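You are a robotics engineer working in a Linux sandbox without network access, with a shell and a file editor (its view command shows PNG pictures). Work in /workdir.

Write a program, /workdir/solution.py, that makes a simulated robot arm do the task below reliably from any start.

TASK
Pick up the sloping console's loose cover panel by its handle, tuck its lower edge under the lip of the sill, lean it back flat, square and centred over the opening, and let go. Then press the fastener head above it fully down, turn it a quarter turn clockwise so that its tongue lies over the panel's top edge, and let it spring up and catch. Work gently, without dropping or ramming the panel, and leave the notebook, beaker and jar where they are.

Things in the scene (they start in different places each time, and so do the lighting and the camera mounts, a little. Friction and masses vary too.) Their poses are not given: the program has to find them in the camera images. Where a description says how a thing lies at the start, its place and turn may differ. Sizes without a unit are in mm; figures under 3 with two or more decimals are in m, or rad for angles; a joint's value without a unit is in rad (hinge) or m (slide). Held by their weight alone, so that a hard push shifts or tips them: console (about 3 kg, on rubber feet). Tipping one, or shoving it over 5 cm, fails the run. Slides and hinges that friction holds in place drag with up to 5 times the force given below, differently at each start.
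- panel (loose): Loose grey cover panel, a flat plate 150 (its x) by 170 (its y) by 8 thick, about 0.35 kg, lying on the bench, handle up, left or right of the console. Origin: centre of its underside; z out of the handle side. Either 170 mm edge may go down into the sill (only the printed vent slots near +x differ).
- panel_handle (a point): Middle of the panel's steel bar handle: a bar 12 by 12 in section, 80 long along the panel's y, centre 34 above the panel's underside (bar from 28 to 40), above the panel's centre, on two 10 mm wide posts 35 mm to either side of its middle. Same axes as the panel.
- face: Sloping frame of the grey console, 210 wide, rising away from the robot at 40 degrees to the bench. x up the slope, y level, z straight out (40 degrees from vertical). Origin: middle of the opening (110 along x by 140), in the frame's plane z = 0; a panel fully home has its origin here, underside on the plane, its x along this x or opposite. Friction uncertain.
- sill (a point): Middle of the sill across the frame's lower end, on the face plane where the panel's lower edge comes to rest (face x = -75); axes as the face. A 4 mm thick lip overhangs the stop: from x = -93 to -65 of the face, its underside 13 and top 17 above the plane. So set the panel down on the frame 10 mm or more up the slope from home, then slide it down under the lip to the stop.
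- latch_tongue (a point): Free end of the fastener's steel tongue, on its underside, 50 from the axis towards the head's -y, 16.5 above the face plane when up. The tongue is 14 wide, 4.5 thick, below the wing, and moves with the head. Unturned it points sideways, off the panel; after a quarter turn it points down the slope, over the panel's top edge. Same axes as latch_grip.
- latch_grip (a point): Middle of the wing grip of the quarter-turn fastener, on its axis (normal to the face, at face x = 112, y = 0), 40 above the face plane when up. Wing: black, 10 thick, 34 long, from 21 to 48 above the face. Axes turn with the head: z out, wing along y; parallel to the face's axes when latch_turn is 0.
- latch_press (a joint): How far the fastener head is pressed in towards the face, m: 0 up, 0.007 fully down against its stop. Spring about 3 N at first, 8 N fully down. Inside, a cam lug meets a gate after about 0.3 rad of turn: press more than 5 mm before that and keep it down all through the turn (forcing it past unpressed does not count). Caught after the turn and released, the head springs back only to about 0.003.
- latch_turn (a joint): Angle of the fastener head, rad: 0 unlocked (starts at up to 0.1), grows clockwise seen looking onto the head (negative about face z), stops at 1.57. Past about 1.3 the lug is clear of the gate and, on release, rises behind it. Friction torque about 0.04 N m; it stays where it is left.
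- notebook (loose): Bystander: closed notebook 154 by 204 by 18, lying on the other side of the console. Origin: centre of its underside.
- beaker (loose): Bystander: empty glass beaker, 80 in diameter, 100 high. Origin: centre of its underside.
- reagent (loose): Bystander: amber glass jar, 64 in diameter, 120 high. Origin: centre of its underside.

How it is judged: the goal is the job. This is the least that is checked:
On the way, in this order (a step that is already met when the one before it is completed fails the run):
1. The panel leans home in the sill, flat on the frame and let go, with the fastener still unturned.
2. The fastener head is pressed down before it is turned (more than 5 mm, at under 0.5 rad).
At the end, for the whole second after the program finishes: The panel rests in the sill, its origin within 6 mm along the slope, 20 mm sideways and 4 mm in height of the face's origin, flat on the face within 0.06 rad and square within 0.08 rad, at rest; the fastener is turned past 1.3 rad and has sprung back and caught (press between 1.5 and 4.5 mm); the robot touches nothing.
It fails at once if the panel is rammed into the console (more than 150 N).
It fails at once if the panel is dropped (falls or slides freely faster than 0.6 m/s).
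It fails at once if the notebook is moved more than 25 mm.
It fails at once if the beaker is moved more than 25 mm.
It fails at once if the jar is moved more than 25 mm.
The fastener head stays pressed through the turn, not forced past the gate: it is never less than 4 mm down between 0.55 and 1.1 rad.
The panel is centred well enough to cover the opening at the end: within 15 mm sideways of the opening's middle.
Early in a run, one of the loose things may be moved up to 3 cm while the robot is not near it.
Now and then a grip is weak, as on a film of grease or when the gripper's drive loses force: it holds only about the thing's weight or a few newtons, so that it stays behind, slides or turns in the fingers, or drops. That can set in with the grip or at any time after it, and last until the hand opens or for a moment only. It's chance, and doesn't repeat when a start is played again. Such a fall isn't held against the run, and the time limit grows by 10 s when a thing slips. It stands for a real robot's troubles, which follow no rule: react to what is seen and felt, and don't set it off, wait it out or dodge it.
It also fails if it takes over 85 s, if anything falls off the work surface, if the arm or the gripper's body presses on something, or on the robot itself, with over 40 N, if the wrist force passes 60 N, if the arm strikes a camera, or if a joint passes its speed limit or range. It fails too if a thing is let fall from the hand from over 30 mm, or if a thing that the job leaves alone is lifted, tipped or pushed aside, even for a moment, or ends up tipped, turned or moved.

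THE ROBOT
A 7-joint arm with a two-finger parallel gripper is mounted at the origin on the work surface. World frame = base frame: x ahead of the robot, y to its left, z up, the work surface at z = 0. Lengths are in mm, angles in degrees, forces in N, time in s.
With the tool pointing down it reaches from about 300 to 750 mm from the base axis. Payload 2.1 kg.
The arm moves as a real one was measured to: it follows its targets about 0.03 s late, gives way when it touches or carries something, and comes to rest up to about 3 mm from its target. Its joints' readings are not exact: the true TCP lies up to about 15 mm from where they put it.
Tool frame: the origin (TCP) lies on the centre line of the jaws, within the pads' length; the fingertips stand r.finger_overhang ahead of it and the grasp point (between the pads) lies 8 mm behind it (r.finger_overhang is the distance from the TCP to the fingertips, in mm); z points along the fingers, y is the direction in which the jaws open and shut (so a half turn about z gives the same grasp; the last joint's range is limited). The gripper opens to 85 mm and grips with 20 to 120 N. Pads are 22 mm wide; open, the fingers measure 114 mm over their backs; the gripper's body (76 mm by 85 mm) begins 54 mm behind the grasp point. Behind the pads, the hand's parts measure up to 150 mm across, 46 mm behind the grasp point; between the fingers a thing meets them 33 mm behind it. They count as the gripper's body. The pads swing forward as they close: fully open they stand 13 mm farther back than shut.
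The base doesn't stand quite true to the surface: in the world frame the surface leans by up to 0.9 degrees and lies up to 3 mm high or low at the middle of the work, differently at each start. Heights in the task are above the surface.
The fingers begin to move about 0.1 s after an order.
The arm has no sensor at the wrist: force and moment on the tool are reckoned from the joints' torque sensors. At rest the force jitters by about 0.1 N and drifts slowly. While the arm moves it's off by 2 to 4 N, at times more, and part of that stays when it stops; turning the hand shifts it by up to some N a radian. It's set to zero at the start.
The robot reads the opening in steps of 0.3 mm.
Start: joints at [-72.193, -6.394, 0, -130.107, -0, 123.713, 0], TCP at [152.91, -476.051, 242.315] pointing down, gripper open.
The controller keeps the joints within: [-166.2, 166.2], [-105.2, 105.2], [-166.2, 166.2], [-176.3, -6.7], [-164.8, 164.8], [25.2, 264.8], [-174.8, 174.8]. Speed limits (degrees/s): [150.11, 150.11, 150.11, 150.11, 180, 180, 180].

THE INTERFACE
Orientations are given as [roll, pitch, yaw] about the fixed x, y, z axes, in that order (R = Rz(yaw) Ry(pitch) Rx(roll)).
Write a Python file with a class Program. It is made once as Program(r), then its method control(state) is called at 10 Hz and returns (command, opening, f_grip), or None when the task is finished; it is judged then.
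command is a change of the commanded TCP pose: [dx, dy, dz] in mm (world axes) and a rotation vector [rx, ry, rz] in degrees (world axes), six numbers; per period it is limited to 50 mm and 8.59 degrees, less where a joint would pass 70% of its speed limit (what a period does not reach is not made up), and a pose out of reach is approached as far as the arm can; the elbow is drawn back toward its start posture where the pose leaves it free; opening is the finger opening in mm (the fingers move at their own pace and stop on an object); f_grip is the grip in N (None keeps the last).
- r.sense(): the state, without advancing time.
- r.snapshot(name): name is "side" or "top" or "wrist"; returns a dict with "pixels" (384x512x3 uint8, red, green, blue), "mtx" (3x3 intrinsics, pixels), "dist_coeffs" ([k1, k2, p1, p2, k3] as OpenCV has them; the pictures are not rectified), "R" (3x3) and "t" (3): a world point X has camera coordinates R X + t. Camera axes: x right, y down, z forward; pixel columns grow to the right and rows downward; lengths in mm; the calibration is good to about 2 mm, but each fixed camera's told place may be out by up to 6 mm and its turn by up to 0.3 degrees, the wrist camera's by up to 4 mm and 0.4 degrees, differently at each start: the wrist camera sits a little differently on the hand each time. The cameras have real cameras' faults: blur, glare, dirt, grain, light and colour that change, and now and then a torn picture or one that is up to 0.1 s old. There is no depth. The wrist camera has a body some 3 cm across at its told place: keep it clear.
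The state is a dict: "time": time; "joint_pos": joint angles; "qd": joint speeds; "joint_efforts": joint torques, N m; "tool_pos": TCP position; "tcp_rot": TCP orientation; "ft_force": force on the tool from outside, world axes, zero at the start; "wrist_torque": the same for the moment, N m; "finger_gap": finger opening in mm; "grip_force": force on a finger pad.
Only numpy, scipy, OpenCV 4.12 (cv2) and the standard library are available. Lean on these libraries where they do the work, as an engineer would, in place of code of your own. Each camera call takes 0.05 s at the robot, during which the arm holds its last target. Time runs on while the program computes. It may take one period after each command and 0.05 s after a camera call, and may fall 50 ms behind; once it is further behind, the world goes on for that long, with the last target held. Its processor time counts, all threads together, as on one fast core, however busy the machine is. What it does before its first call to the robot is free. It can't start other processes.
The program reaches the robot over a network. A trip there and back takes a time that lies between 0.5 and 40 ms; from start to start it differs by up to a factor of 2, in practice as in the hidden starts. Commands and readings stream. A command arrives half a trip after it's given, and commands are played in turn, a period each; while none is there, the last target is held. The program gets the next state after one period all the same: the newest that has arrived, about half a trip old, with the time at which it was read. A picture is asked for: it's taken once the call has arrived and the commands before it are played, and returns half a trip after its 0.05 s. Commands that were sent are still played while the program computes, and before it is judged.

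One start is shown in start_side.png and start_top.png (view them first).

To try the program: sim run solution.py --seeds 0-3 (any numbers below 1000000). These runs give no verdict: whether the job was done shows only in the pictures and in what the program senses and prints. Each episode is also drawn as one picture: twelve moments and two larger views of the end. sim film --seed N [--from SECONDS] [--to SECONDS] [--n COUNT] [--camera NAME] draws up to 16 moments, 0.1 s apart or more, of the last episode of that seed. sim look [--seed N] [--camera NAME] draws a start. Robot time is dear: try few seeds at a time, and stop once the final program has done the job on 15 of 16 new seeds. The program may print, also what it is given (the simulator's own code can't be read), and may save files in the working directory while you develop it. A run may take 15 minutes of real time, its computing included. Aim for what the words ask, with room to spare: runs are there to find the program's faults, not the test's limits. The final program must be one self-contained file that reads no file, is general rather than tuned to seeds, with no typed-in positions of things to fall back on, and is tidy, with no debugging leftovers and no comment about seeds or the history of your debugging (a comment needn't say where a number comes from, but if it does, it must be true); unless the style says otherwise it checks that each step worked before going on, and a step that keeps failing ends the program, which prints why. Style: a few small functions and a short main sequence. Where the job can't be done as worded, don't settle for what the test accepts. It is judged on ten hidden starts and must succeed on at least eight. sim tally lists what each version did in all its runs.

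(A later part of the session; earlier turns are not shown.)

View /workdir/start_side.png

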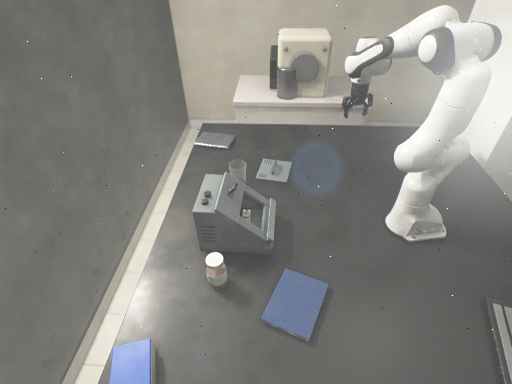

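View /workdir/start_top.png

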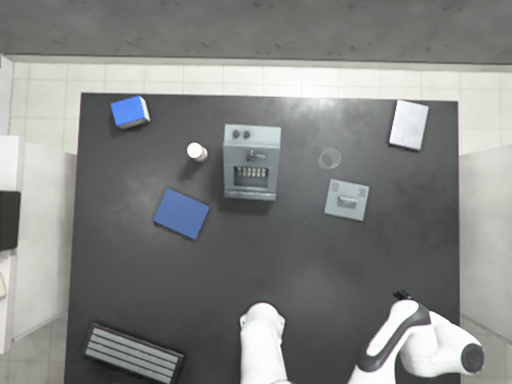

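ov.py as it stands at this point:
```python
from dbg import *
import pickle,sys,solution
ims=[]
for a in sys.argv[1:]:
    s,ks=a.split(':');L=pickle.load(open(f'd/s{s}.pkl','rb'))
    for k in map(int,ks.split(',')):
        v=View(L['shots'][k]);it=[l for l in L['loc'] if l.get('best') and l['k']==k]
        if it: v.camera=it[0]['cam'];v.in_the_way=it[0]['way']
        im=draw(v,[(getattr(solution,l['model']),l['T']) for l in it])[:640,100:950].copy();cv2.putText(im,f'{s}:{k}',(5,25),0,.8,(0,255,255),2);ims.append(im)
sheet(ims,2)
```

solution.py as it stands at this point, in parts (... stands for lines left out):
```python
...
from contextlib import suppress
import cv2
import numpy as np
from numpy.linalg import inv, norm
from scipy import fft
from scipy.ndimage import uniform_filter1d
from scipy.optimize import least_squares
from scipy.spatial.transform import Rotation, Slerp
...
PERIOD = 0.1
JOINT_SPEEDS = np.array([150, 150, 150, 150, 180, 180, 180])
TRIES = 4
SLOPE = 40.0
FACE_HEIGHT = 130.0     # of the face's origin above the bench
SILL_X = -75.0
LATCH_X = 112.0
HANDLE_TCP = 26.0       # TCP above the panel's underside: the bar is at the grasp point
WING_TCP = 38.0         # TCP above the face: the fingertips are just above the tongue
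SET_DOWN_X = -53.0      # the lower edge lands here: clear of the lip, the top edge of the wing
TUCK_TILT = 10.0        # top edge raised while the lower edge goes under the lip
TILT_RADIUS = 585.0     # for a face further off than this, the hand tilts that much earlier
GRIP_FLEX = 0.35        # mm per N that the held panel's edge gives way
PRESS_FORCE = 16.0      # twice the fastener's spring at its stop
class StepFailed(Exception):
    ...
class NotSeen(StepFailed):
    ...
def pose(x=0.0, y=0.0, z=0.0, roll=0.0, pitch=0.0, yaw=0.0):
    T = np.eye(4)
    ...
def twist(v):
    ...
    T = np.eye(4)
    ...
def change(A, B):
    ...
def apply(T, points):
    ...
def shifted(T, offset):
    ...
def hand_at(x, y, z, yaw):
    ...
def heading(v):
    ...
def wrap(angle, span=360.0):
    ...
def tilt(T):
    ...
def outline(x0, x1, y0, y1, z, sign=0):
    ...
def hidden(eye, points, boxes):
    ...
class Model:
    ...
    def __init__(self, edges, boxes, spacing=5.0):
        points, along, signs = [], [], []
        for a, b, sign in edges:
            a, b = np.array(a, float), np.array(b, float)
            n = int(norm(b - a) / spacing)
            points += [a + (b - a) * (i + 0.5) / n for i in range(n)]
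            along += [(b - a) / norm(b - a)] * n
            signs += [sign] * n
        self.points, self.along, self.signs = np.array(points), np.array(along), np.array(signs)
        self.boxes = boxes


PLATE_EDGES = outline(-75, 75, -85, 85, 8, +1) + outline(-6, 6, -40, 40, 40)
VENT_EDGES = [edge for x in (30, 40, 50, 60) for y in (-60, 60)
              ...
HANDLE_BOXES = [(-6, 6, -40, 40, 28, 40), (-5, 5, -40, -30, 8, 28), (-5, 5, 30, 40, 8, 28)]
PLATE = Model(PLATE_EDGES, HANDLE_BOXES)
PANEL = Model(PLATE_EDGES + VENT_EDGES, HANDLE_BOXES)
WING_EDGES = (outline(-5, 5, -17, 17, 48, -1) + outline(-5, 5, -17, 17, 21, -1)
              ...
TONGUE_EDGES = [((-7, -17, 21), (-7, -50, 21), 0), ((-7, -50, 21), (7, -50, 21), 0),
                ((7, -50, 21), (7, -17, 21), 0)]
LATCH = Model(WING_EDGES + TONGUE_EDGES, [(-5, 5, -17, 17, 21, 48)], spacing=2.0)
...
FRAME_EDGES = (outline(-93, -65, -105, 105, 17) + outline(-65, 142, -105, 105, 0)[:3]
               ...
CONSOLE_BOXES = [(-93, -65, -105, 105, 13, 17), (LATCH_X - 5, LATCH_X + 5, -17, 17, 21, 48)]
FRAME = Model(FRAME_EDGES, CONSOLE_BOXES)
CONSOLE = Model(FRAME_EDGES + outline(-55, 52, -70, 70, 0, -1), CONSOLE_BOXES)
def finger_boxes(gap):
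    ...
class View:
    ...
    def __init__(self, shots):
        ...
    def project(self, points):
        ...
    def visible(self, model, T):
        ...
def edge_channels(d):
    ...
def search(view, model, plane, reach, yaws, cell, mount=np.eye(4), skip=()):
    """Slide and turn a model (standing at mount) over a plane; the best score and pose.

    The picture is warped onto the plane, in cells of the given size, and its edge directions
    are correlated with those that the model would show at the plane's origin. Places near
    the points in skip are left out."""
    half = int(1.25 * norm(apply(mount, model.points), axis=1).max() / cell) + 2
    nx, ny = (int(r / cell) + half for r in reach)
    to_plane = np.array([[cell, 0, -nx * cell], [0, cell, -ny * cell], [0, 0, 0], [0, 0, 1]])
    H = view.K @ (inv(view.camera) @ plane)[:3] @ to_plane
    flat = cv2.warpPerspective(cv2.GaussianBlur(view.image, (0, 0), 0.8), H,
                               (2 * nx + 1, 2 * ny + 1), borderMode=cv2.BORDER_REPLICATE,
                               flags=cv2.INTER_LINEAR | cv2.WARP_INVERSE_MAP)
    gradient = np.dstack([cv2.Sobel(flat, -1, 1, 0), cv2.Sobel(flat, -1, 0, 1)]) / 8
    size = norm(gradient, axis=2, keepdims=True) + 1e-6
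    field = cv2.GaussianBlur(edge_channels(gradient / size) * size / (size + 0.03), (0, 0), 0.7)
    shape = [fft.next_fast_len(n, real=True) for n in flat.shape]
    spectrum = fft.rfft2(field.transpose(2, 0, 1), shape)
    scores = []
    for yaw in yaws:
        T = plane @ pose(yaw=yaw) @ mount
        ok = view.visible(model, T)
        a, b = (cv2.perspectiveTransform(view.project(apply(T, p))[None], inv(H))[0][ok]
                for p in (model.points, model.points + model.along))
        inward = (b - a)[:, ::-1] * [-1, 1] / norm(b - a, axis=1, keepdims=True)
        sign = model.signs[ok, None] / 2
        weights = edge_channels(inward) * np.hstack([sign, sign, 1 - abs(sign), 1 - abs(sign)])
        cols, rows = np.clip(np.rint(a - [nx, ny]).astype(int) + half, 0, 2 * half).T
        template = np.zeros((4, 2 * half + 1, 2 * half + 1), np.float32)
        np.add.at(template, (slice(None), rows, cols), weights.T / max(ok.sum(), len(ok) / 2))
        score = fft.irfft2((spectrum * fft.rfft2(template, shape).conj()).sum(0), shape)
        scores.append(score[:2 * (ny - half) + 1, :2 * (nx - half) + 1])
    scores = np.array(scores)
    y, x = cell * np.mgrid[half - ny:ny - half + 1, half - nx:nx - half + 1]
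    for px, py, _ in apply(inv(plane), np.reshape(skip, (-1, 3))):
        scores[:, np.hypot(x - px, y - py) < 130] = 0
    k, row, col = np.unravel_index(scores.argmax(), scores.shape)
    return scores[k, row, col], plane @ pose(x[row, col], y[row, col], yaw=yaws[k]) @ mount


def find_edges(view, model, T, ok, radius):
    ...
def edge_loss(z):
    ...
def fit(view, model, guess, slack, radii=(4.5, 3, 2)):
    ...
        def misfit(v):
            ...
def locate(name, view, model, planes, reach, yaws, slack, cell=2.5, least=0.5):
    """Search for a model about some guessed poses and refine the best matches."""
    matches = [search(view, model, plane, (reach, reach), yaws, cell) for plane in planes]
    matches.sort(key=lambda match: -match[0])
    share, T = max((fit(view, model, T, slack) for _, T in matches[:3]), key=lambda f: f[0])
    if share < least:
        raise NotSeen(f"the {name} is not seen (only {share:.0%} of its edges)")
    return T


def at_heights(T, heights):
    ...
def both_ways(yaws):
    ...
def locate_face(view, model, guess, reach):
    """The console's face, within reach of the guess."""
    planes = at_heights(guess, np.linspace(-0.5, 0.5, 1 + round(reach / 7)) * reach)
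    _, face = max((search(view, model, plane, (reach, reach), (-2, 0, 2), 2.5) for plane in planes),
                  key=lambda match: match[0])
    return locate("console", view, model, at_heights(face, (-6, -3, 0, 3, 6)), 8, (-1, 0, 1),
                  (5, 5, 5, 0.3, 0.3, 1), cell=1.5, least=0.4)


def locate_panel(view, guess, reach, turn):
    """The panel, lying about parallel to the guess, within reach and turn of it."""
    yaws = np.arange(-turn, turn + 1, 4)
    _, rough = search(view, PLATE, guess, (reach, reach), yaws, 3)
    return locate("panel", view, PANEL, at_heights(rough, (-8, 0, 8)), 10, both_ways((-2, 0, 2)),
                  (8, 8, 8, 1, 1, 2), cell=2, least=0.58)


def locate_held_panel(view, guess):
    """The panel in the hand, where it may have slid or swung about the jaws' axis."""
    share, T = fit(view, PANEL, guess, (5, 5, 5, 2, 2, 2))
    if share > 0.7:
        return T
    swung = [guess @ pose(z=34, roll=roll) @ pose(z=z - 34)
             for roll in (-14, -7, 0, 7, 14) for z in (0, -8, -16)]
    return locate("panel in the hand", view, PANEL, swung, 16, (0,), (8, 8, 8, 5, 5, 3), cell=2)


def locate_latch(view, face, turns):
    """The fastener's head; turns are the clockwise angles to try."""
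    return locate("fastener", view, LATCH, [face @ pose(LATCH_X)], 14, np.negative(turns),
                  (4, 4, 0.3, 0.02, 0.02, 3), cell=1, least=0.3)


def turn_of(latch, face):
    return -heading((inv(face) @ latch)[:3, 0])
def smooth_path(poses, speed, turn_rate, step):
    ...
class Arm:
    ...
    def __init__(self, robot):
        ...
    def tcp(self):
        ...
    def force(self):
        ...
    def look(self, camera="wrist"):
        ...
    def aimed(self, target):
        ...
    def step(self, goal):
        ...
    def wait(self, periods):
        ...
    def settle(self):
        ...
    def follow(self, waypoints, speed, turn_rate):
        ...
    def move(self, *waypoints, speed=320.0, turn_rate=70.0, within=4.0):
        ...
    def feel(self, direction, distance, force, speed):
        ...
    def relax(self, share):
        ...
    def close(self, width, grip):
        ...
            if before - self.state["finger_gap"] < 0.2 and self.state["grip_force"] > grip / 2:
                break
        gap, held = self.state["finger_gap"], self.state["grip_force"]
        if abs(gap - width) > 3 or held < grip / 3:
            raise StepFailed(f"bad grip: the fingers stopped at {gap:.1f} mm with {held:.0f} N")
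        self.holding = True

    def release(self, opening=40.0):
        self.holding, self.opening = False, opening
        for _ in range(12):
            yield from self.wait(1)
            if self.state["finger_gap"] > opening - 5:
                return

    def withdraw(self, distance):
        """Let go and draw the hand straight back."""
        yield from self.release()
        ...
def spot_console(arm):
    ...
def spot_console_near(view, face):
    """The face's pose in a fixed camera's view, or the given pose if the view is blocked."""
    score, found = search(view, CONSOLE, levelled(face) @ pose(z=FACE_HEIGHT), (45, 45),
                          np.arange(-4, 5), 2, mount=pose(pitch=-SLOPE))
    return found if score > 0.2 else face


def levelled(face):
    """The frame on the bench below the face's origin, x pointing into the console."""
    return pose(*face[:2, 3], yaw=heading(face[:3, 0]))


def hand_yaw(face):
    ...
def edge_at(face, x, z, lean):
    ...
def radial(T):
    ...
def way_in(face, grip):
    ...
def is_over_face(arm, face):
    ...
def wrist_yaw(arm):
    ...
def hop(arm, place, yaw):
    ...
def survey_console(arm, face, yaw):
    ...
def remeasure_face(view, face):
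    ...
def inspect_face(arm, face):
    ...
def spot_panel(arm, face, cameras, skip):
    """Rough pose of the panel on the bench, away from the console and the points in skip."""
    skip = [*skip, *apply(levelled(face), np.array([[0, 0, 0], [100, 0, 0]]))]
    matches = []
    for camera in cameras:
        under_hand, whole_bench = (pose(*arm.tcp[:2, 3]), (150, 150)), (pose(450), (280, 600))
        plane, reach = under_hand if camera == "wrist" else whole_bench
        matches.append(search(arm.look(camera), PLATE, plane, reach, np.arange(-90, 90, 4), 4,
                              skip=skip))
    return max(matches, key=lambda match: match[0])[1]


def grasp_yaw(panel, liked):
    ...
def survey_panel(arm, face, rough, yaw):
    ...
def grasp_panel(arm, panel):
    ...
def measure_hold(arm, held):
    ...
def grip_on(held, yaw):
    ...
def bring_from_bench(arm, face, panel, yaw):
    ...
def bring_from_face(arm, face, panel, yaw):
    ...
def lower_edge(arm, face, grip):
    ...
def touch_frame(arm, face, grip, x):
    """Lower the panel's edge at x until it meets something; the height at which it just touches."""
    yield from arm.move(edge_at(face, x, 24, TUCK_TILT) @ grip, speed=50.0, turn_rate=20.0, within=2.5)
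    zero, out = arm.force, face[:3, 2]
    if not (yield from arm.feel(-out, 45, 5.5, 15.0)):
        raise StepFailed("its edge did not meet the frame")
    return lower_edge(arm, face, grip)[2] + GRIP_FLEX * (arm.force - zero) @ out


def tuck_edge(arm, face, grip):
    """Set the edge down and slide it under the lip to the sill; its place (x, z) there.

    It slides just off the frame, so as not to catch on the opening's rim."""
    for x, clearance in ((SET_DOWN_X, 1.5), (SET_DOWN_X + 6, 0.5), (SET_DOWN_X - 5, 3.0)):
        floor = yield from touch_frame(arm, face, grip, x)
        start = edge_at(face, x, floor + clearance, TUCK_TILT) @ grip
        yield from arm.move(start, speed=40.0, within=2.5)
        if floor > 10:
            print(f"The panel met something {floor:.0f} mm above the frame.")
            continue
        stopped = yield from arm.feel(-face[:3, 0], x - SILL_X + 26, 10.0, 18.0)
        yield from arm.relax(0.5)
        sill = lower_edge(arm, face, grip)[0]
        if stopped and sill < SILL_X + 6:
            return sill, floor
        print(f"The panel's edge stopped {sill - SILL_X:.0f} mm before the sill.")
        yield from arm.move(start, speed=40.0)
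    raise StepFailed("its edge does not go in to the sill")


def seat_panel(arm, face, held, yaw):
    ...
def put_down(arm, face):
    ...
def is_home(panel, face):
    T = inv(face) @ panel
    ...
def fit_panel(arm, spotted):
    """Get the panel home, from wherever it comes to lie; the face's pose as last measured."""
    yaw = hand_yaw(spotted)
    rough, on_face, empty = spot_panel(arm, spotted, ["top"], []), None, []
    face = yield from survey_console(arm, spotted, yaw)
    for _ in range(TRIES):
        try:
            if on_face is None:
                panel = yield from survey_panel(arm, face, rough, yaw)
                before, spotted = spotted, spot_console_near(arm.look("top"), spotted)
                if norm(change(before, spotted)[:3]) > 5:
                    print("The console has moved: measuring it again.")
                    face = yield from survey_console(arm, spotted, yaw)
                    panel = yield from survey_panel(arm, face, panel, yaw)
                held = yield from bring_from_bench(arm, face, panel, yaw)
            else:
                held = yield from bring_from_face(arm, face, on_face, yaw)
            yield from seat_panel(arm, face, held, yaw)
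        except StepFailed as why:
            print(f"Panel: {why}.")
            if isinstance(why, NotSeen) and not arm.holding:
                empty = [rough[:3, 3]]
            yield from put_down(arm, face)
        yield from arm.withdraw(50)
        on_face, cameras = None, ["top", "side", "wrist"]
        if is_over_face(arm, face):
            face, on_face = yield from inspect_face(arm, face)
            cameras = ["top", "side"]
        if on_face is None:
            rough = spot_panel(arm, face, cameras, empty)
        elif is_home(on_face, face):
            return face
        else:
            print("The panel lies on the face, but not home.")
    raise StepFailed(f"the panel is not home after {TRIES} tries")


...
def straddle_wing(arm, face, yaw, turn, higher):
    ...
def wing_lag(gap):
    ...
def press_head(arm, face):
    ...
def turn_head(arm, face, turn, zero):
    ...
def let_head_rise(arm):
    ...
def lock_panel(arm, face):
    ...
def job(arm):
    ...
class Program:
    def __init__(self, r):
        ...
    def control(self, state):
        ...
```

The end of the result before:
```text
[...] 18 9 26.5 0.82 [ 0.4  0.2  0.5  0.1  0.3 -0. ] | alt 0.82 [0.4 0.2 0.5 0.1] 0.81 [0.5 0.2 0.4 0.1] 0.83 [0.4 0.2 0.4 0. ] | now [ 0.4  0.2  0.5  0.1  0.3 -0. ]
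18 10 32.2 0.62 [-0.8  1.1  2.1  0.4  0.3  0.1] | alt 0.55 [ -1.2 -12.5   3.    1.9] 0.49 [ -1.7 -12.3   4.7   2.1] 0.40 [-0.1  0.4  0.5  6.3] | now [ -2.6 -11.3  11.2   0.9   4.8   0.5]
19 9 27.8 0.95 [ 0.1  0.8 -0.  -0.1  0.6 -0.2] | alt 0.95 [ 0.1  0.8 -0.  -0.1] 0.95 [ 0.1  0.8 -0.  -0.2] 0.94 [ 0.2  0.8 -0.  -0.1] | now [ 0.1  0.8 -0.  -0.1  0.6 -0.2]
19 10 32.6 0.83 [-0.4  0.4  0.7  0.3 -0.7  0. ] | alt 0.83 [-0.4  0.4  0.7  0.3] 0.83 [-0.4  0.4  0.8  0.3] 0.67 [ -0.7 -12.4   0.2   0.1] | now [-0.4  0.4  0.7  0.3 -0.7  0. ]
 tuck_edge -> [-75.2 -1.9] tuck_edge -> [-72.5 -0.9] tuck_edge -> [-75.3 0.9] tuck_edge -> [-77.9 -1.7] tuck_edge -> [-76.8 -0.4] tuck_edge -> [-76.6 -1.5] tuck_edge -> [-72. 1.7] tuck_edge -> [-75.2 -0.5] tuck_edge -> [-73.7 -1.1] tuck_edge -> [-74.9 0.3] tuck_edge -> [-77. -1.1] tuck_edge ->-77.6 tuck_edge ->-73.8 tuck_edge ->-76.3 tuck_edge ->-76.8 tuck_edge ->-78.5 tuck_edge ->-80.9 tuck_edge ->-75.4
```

```bash
cd /workdir; cat ed.py; cp solution.py sol_before18.py; python3 - <<'E'
from ed import *
rep("n = int(norm(b - a) / spacing)\n","n = max(int(norm(b - a) / spacing), 1)\n")
rep('''    matches = [search(view, model, plane, (reach, reach), yaws, cell) for plane in planes]
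''','''    matches = [search(view, model, plane, reach, yaws, cell) for plane in planes]
''')
rep("    nx, ny = (int(r / cell) + half for r in reach)","    nx, ny = (int(r / cell) + half for r in np.broadcast_to(reach, 2))")
rep('''    _, face = max((search(view, model, plane, (reach, reach), (-2, 0, 2), 2.5) for plane in planes),''','''    _, face = max((search(view, model, plane, reach, (-2, 0, 2), 2.5) for plane in planes),''')
rep("search(view, PLATE, guess, (reach, reach), yaws, 3)","search(view, PLATE, guess, reach, yaws, 3)")
rep("pose(z=FACE_HEIGHT), (45, 45),","pose(z=FACE_HEIGHT), 45,")
rep("(pose(*arm.tcp[:2, 3]), (150, 150))","(pose(*arm.tcp[:2, 3]), 150)")
rep('''    """The panel in the hand, where it may have slid or swung about the jaws' axis."""
    share, T = fit(view, PANEL, guess, (5, 5, 5, 2, 2, 2))
    if share > 0.7:
        return T
    swung = [guess @ pose(z=34, roll=roll) @ pose(z=z - 34)
             for roll in (-14, -7, 0, 7, 14) for z in (0, -8, -16)]
    return locate("panel in the hand", view, PANEL, swung, 16, (0,), (8, 8, 8, 5, 5, 3), cell=2)
''','''    """The panel in the hand, where it may have slid or swung about the jaws' axis.

    Its outline is faint against the console, so a slip is believed only if it fits much better."""
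    slack = (3, 6, 6, 4, 1, 1)
    share, T = fit(view, PANEL, guess, slack)
    if share > 0.75:
        return T
    swung = [guess @ pose(z=34, roll=roll) @ pose(z=z - 34)
             for roll in (-14, -7, 0, 7, 14) for z in (0, -8, -16)]
    try:
        return locate("panel in the hand", view, PANEL, swung, (3, 16), (0,), slack, cell=2,
                      least=max(share + 0.08, 0.5))
    except NotSeen:
        if share < 0.5:
            raise
        return T
''')
rep('''        if floor > 10:
            print(f"The panel met something {floor:.0f} mm above the frame.")
            continue
''','')
rep('''        print(f"The panel's edge stopped {sill - SILL_X:.0f} mm before the sill.")
''','''        print(f"The panel's edge {'caught before' if stopped else 'missed'} the sill.")
''')
rep('''    yield from arm.move(edge_at(face, x, 24, TUCK_TILT) @ grip, speed=50.0, turn_rate=20.0, within=2.5)
''','''    above = edge_at(face, x, 24, TUCK_TILT) @ grip
    yield from arm.move(above, speed=50.0, turn_rate=20.0, within=2.5)
''')
rep('''    def release(self, opening=40.0):
        self.holding, self.opening = False, opening
        for _ in range(12):
            yield from self.wait(1)
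            if self.state["finger_gap"] > opening - 5:''','''    def release(self):
        self.holding, self.opening = False, 40.0
        for _ in range(12):
            yield from self.wait(1)
            if self.state["finger_gap"] > self.opening - 5:''')
rep('''def levelled(face):''','''def moved_since(face, before, after):
    """Whether the console, spotted at before and then at after, moved after face was measured."""
    shift, off_before, off_after = (norm((a - b)[:2, 3])
                                    for a, b in ((before, after), (face, before), (face, after)))
    return shift > 5 and off_after > off_before / 2


def levelled(face):''')
rep("if norm(change(before, spotted)[:3]) > 5:","if moved_since(face, before, spotted):")
save()
E
cat > chk3.py <<'E'
import pickle,sys,glob,numpy as np,solution as S,cv2
from solution import *
np.set_printoptions(precision=1,suppress=True,linewidth=200)
def e(T): return np.r_[T[:3,3],Rotation.from_matrix(T[:3,:3]).as_euler('xyz',degrees=True)]
rng=np.random.default_rng(0);bad=n=0
for s in range(0,20):
    try: L=pickle.load(open(f'd/s{s}.pkl','rb'))
    except Exception as x: continue
    seen=set()
    for l in L['loc']:
        if l['model']!='PANEL' or l['k'] in seen: continue
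        seen.add(l['k'])
        st=min(L['ticks'],key=lambda t:abs(t[0]['time']-l['t']))[0]
        v=View(L['shots'][l['k']]);v.camera=l['cam'];v.in_the_way=l['way']
        if st['finger_gap']>16:
            b=max((m for m in L['loc'] if m['k']==l['k'] and m['model']=='PANEL'),key=lambda m:m['s'])
            if b['T'][2,3]>80:
                s1,T=fit(v,PANEL,b['T'],(8,8,8,1,1,2));print(s,l['k'],'on face %.2f -> %.2f'%(b['s'],s1),e(inv(b['T'])@T))
            continue
        g=l['guess']
        try: T=locate_held_panel(v,g)
        except NotSeen: print(s,l['k'],'NOTSEEN');continue
        if g[2,3]<80: continue
        out=[]
        for y,z,r in((10,0,0),(-12,0,0),(0,-10,0),(4,-6,8),(-5,-3,-10),(5,0,0),(0,0,5)):
            gg=T@inv(pose(0,y,34,roll=r)@pose(z=z-34));n+=1
            try:
                d=e(inv(T)@locate_held_panel(v,gg))
                if norm(d[:3])>3 or norm(d[3:])>2: out.append(((y,z,r),d));bad+=1
            except NotSeen: out.append(((y,z,r),'ns'));bad+=1
        print(s,l['k'],'held %.2f'%fit(v,PANEL,T,(3,6,6,4,1,1))[0],e(inv(g)@T),out)
print(bad,n)
E
python3 chk3.py
```

```text
s=open('solution.py').read()
def rep(a,b):
    global s
    assert s.count(a)==1,a
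    s=s.replace(a,b)
def between(a,b,new):
    global s
    i=s.index(a);j=s.index(b,i);s=s[:i]+new+s[j:]
def save(): open('solution.py','w').write(s)
0 14 held 0.60 [ 0.7 -0.2 -1.1  0.   0.  -0.6] []
0 15 on face 0.60 -> 0.70 [ 0.6  3.  -1.3 -0.4 -0.5 -0.3]
1 12 held 0.70 [-0.8 -0.2 -0.4  0.2 -0.6 -0.2] []
1 13 on face 0.99 -> 0.98 [-0.  -0.1  0.2  0.1  0.1 -0. ]
2 6 held 0.78 [-0.3  0.3 -0.1 -0.  -0.3  0.3] []
2 7 on face 0.95 -> 0.96 [-0.  -0.  -0.3  0.4 -0.1 -0. ]
3 6 held 0.81 [-0.7  0.1 -0.2 -0.1  0.  -0. ] []
3 7 on face 0.93 -> 0.93 [ 0.  -0.   0.2  0.2 -0.1 -0. ]
4 6 held 0.79 [-0.6  0.2 -0.3  0.1 -0.6  0.3] []
4 7 on face 0.89 -> 0.86 [-0.   0.  -0.3  0.2  0.1 -0. ]
5 6 held 0.77 [-0.8  1.5  0.5  0.3  0.5  0.1] [((0, -10, 0), array([ 0.6, -0.1, -1.9, -2.6, -0.1, -0.7]))]
5 7 on face 0.94 -> 0.94 [ 0.   0.   0.   0.  -0.1  0. ]
6 12 held 0.74 [-0.   0.9 -0.5  0.1  0.2 -0.1] []
6 13 on face 0.87 -> 0.87 [ 0.  -0.   0.1  0.  -0.1 -0. ]
7 12 held 0.68 [ 0.6  0.9 -1.5 -1.3 -0.4 -0.7] [((10, 0, 0), array([-0.2,  0.6,  0.3,  3.4, -0.2,  0.7])), ((0, -10, 0), array([ 0.4,  0.6, -1.1,  4.1,  0.3,  0.7])), ((4, -6, 8), array([-0.6,  0.6,  2.2,  2.2,  0.7,  0.6])), ((5, 0, 0), array([ 0.4,  0.6, -1.2,  4. ,  0.3,  0.7]))]
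7 13 on face 0.85 -> 0.85 [-0.  -0.  -0.   0.2  0.1 -0. ]
8 6 on face 0.47 -> 0.46 [-0.   0.   0.1  0.2  0.2 -0. ]
8 13 held 0.79 [ 0.  -0.1 -0.1  0.1 -0.3  0.2] [((4, -6, 8), array([-2.3, -0.3,  5.7, -0.2,  1.6, -0.4]))]
8 14 on face 0.90 -> 0.90 [ 0.  -0.   0.2  0.1 -0.2  0. ]
9 6 held 0.93 [-0.5  0.8  0.1 -0.  -0.4 -0.2] []
9 7 on face 0.96 -> 0.92 [-0.  -0.   0.6  0.3  0.1  0. ]
10 6 held 0.70 [-0.3  0.1 -0.4 -0.   0.1  0.2] []
10 7 on face 0.93 -> 0.93 [-0.  -0.1  0.1  0.2 -0.   0.1]
10 8 on face 0.75 -> 0.69 [-0.   0.  -0.3  0.2  0.2  0. ]
10 9 held 0.74 [-0.3  0.5 -1.2 -0.5  0.4  0.3] [((0, 0, 5), array([ 0.3,  0.1, -0.6, -2. ,  0.1, -0.6]))]
10 10 on face 0.93 -> 0.92 [-0.1 -0.1  0.1  0.1 -0.   0.1]
11 6 held 0.75 [-0.5  0.1  0.  -0.2 -0.2  0.2] []
11 7 on face 0.98 -> 0.97 [ 0.   0.1  0.1 -0.1  0.   0. ]
12 6 held 0.90 [-0.5 -0.4  0.5  0.5 -1.2  0.2] []
12 7 on face 0.94 -> 0.95 [ 0.1  0.   0.3 -0.4 -0.2  0. ]
13 6 held 0.69 [-0.3  0.8 -0.1  0.3 -0.4  0.1] []
13 7 on face 0.94 -> 0.93 [ 0.   0.  -0.   0.1 -0.1  0. ]
14 6 held 0.81 [ 0.3 -1.2  0.7 -1.2  0.4  0.2] []
14 7 on face 0.90 -> 0.91 [-0.   0.   0.1 -0.1 -0.1 -0. ]
15 6 held 0.73 [-0.1  0.8  0.4  0.9 -0.2  0.2] []
15 7 on face 0.87 -> 0.87 [-0.   0.   0.1 -0.  -0.1  0. ]
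16 6 held 0.82 [-0.2  0.3  0.4  0.3 -0.4 -0.2] []
16 7 on face 0.91 -> 0.91 [ 0.   0.   0.1 -0.  -0.1 -0. ]
17 10 held 0.92 [-0.2  0.1  0.1 -0.1  0.1  0. ] []
17 11 on face 0.92 -> 0.92 [-0.1 -0.   0.   0.1 -0.1  0. ]
18 10 held 0.61 [-0.8  1.1  2.   0.5  0.4  0.1] [((0, -10, 0), array([ 0.8,  0. , -2.8, -2.9, -0.1, -0.8])), ((0, 0, 5), array([ 0.7, -0.1, -2.1, -3. ,  0.1, -0.9]))]
19 10 held 0.80 [-0.4  0.5  0.8  0.4 -0.7  0.1] []
19 11 on face 0.91 -> 0.91 [ 0.1  0.  -0.   0.   0.1  0. ]
9 147
```

```bash
cd /workdir; python3 ov.py 0:14,15,16 8:6; cat d/s0.txt | tail -28
```

View /workdir/m.png

```text
       21.4 PANEL k 10 0.81 [ 565.3 -245.    10.2   -1.    -0.6   25.7] 
       23.1 PANEL k 11 0.71 [ 562.3 -245.3    9.9   -0.4   -1.3   25.7] 
    23.1 grasp_panel q [ -28   23    4 -113   -3  136 -137]
    26.3 bring_from_bench q [ -26   30    2 -114    0  145 -139]
       27.3 PANEL k 13 0.78 [ 561.9 -244.9   25.6   -0.5   -0.4   25.7] in hand [  3.3  -0.9  27.8 179.9  -0.9  90. ]
       32.0 PANEL k 14 0.60 [574.5   6.7 186.6   0.2 -49.6 -15.7] in hand [  3.1  -0.2  29.  179.9  -0.9  90.7]
    32.0 touch_frame q [   6    5   14 -153   52  215 -114]
    35.6 tuck_edge q [  21   13   -6 -151   39  217 -103]
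        tuck_edge -> [-75.2  -1.9]
    39.5 seat_panel q [  30   14  -13 -155   36  220  -96]
    42.0 withdraw q [  40   11  -24 -147   52  201 -114]
    43.3 inspect_face q [  48    3  -27 -145   84  202 -144]
       HOME [-0.  -3.9  0.1  0.6  0.3  0.3] True
       45.2 FRAME k 15 0.75 [589.6  -0.1 139.1   0.2 -40.3 -15.3] 
       45.2 PANEL k 15 0.60 [588.5  -3.8 139.2   0.6 -40.  -14.9] 
    45.2 lock_panel q [  36   -1  -13 -147   77  208  -48]
       47.2 FRAME k 16 0.56 [586.8  -3.5 137.6  -0.4 -40.5 -15.1] 
    47.2 straddle_wing q [   1   12   10 -108  139  209 -123]
       49.5 LATCH k 17 0.57 [667.3 -30.7 210.   -0.1 -40.5 -15.5] 
       LATCH [111.5  -5.3  -0.   -0.    0.   -0.3]
    51.2 press_head q [ -13   18   28 -109  121  209  -18]
    54.5 turn_head q [ -20   21   36 -109  112  212  -11]
    57.9 let_head_rise q [ -17   21   32 -109  115  210   77]
    59.2 withdraw q [ -20   20   36 -110  115  212   77]
       LATCH [107.6  -2.3  -3.   -0.   -0.  -90.4]
    Done: the panel is home and the fastener is locked.
       60.5 LATCH k 18 0.47 [ 667.1  -27.5  205.2   40.5   -0.  -105.6] 
    log 114_5983 cam [-2.6  0.7  0. ]
```

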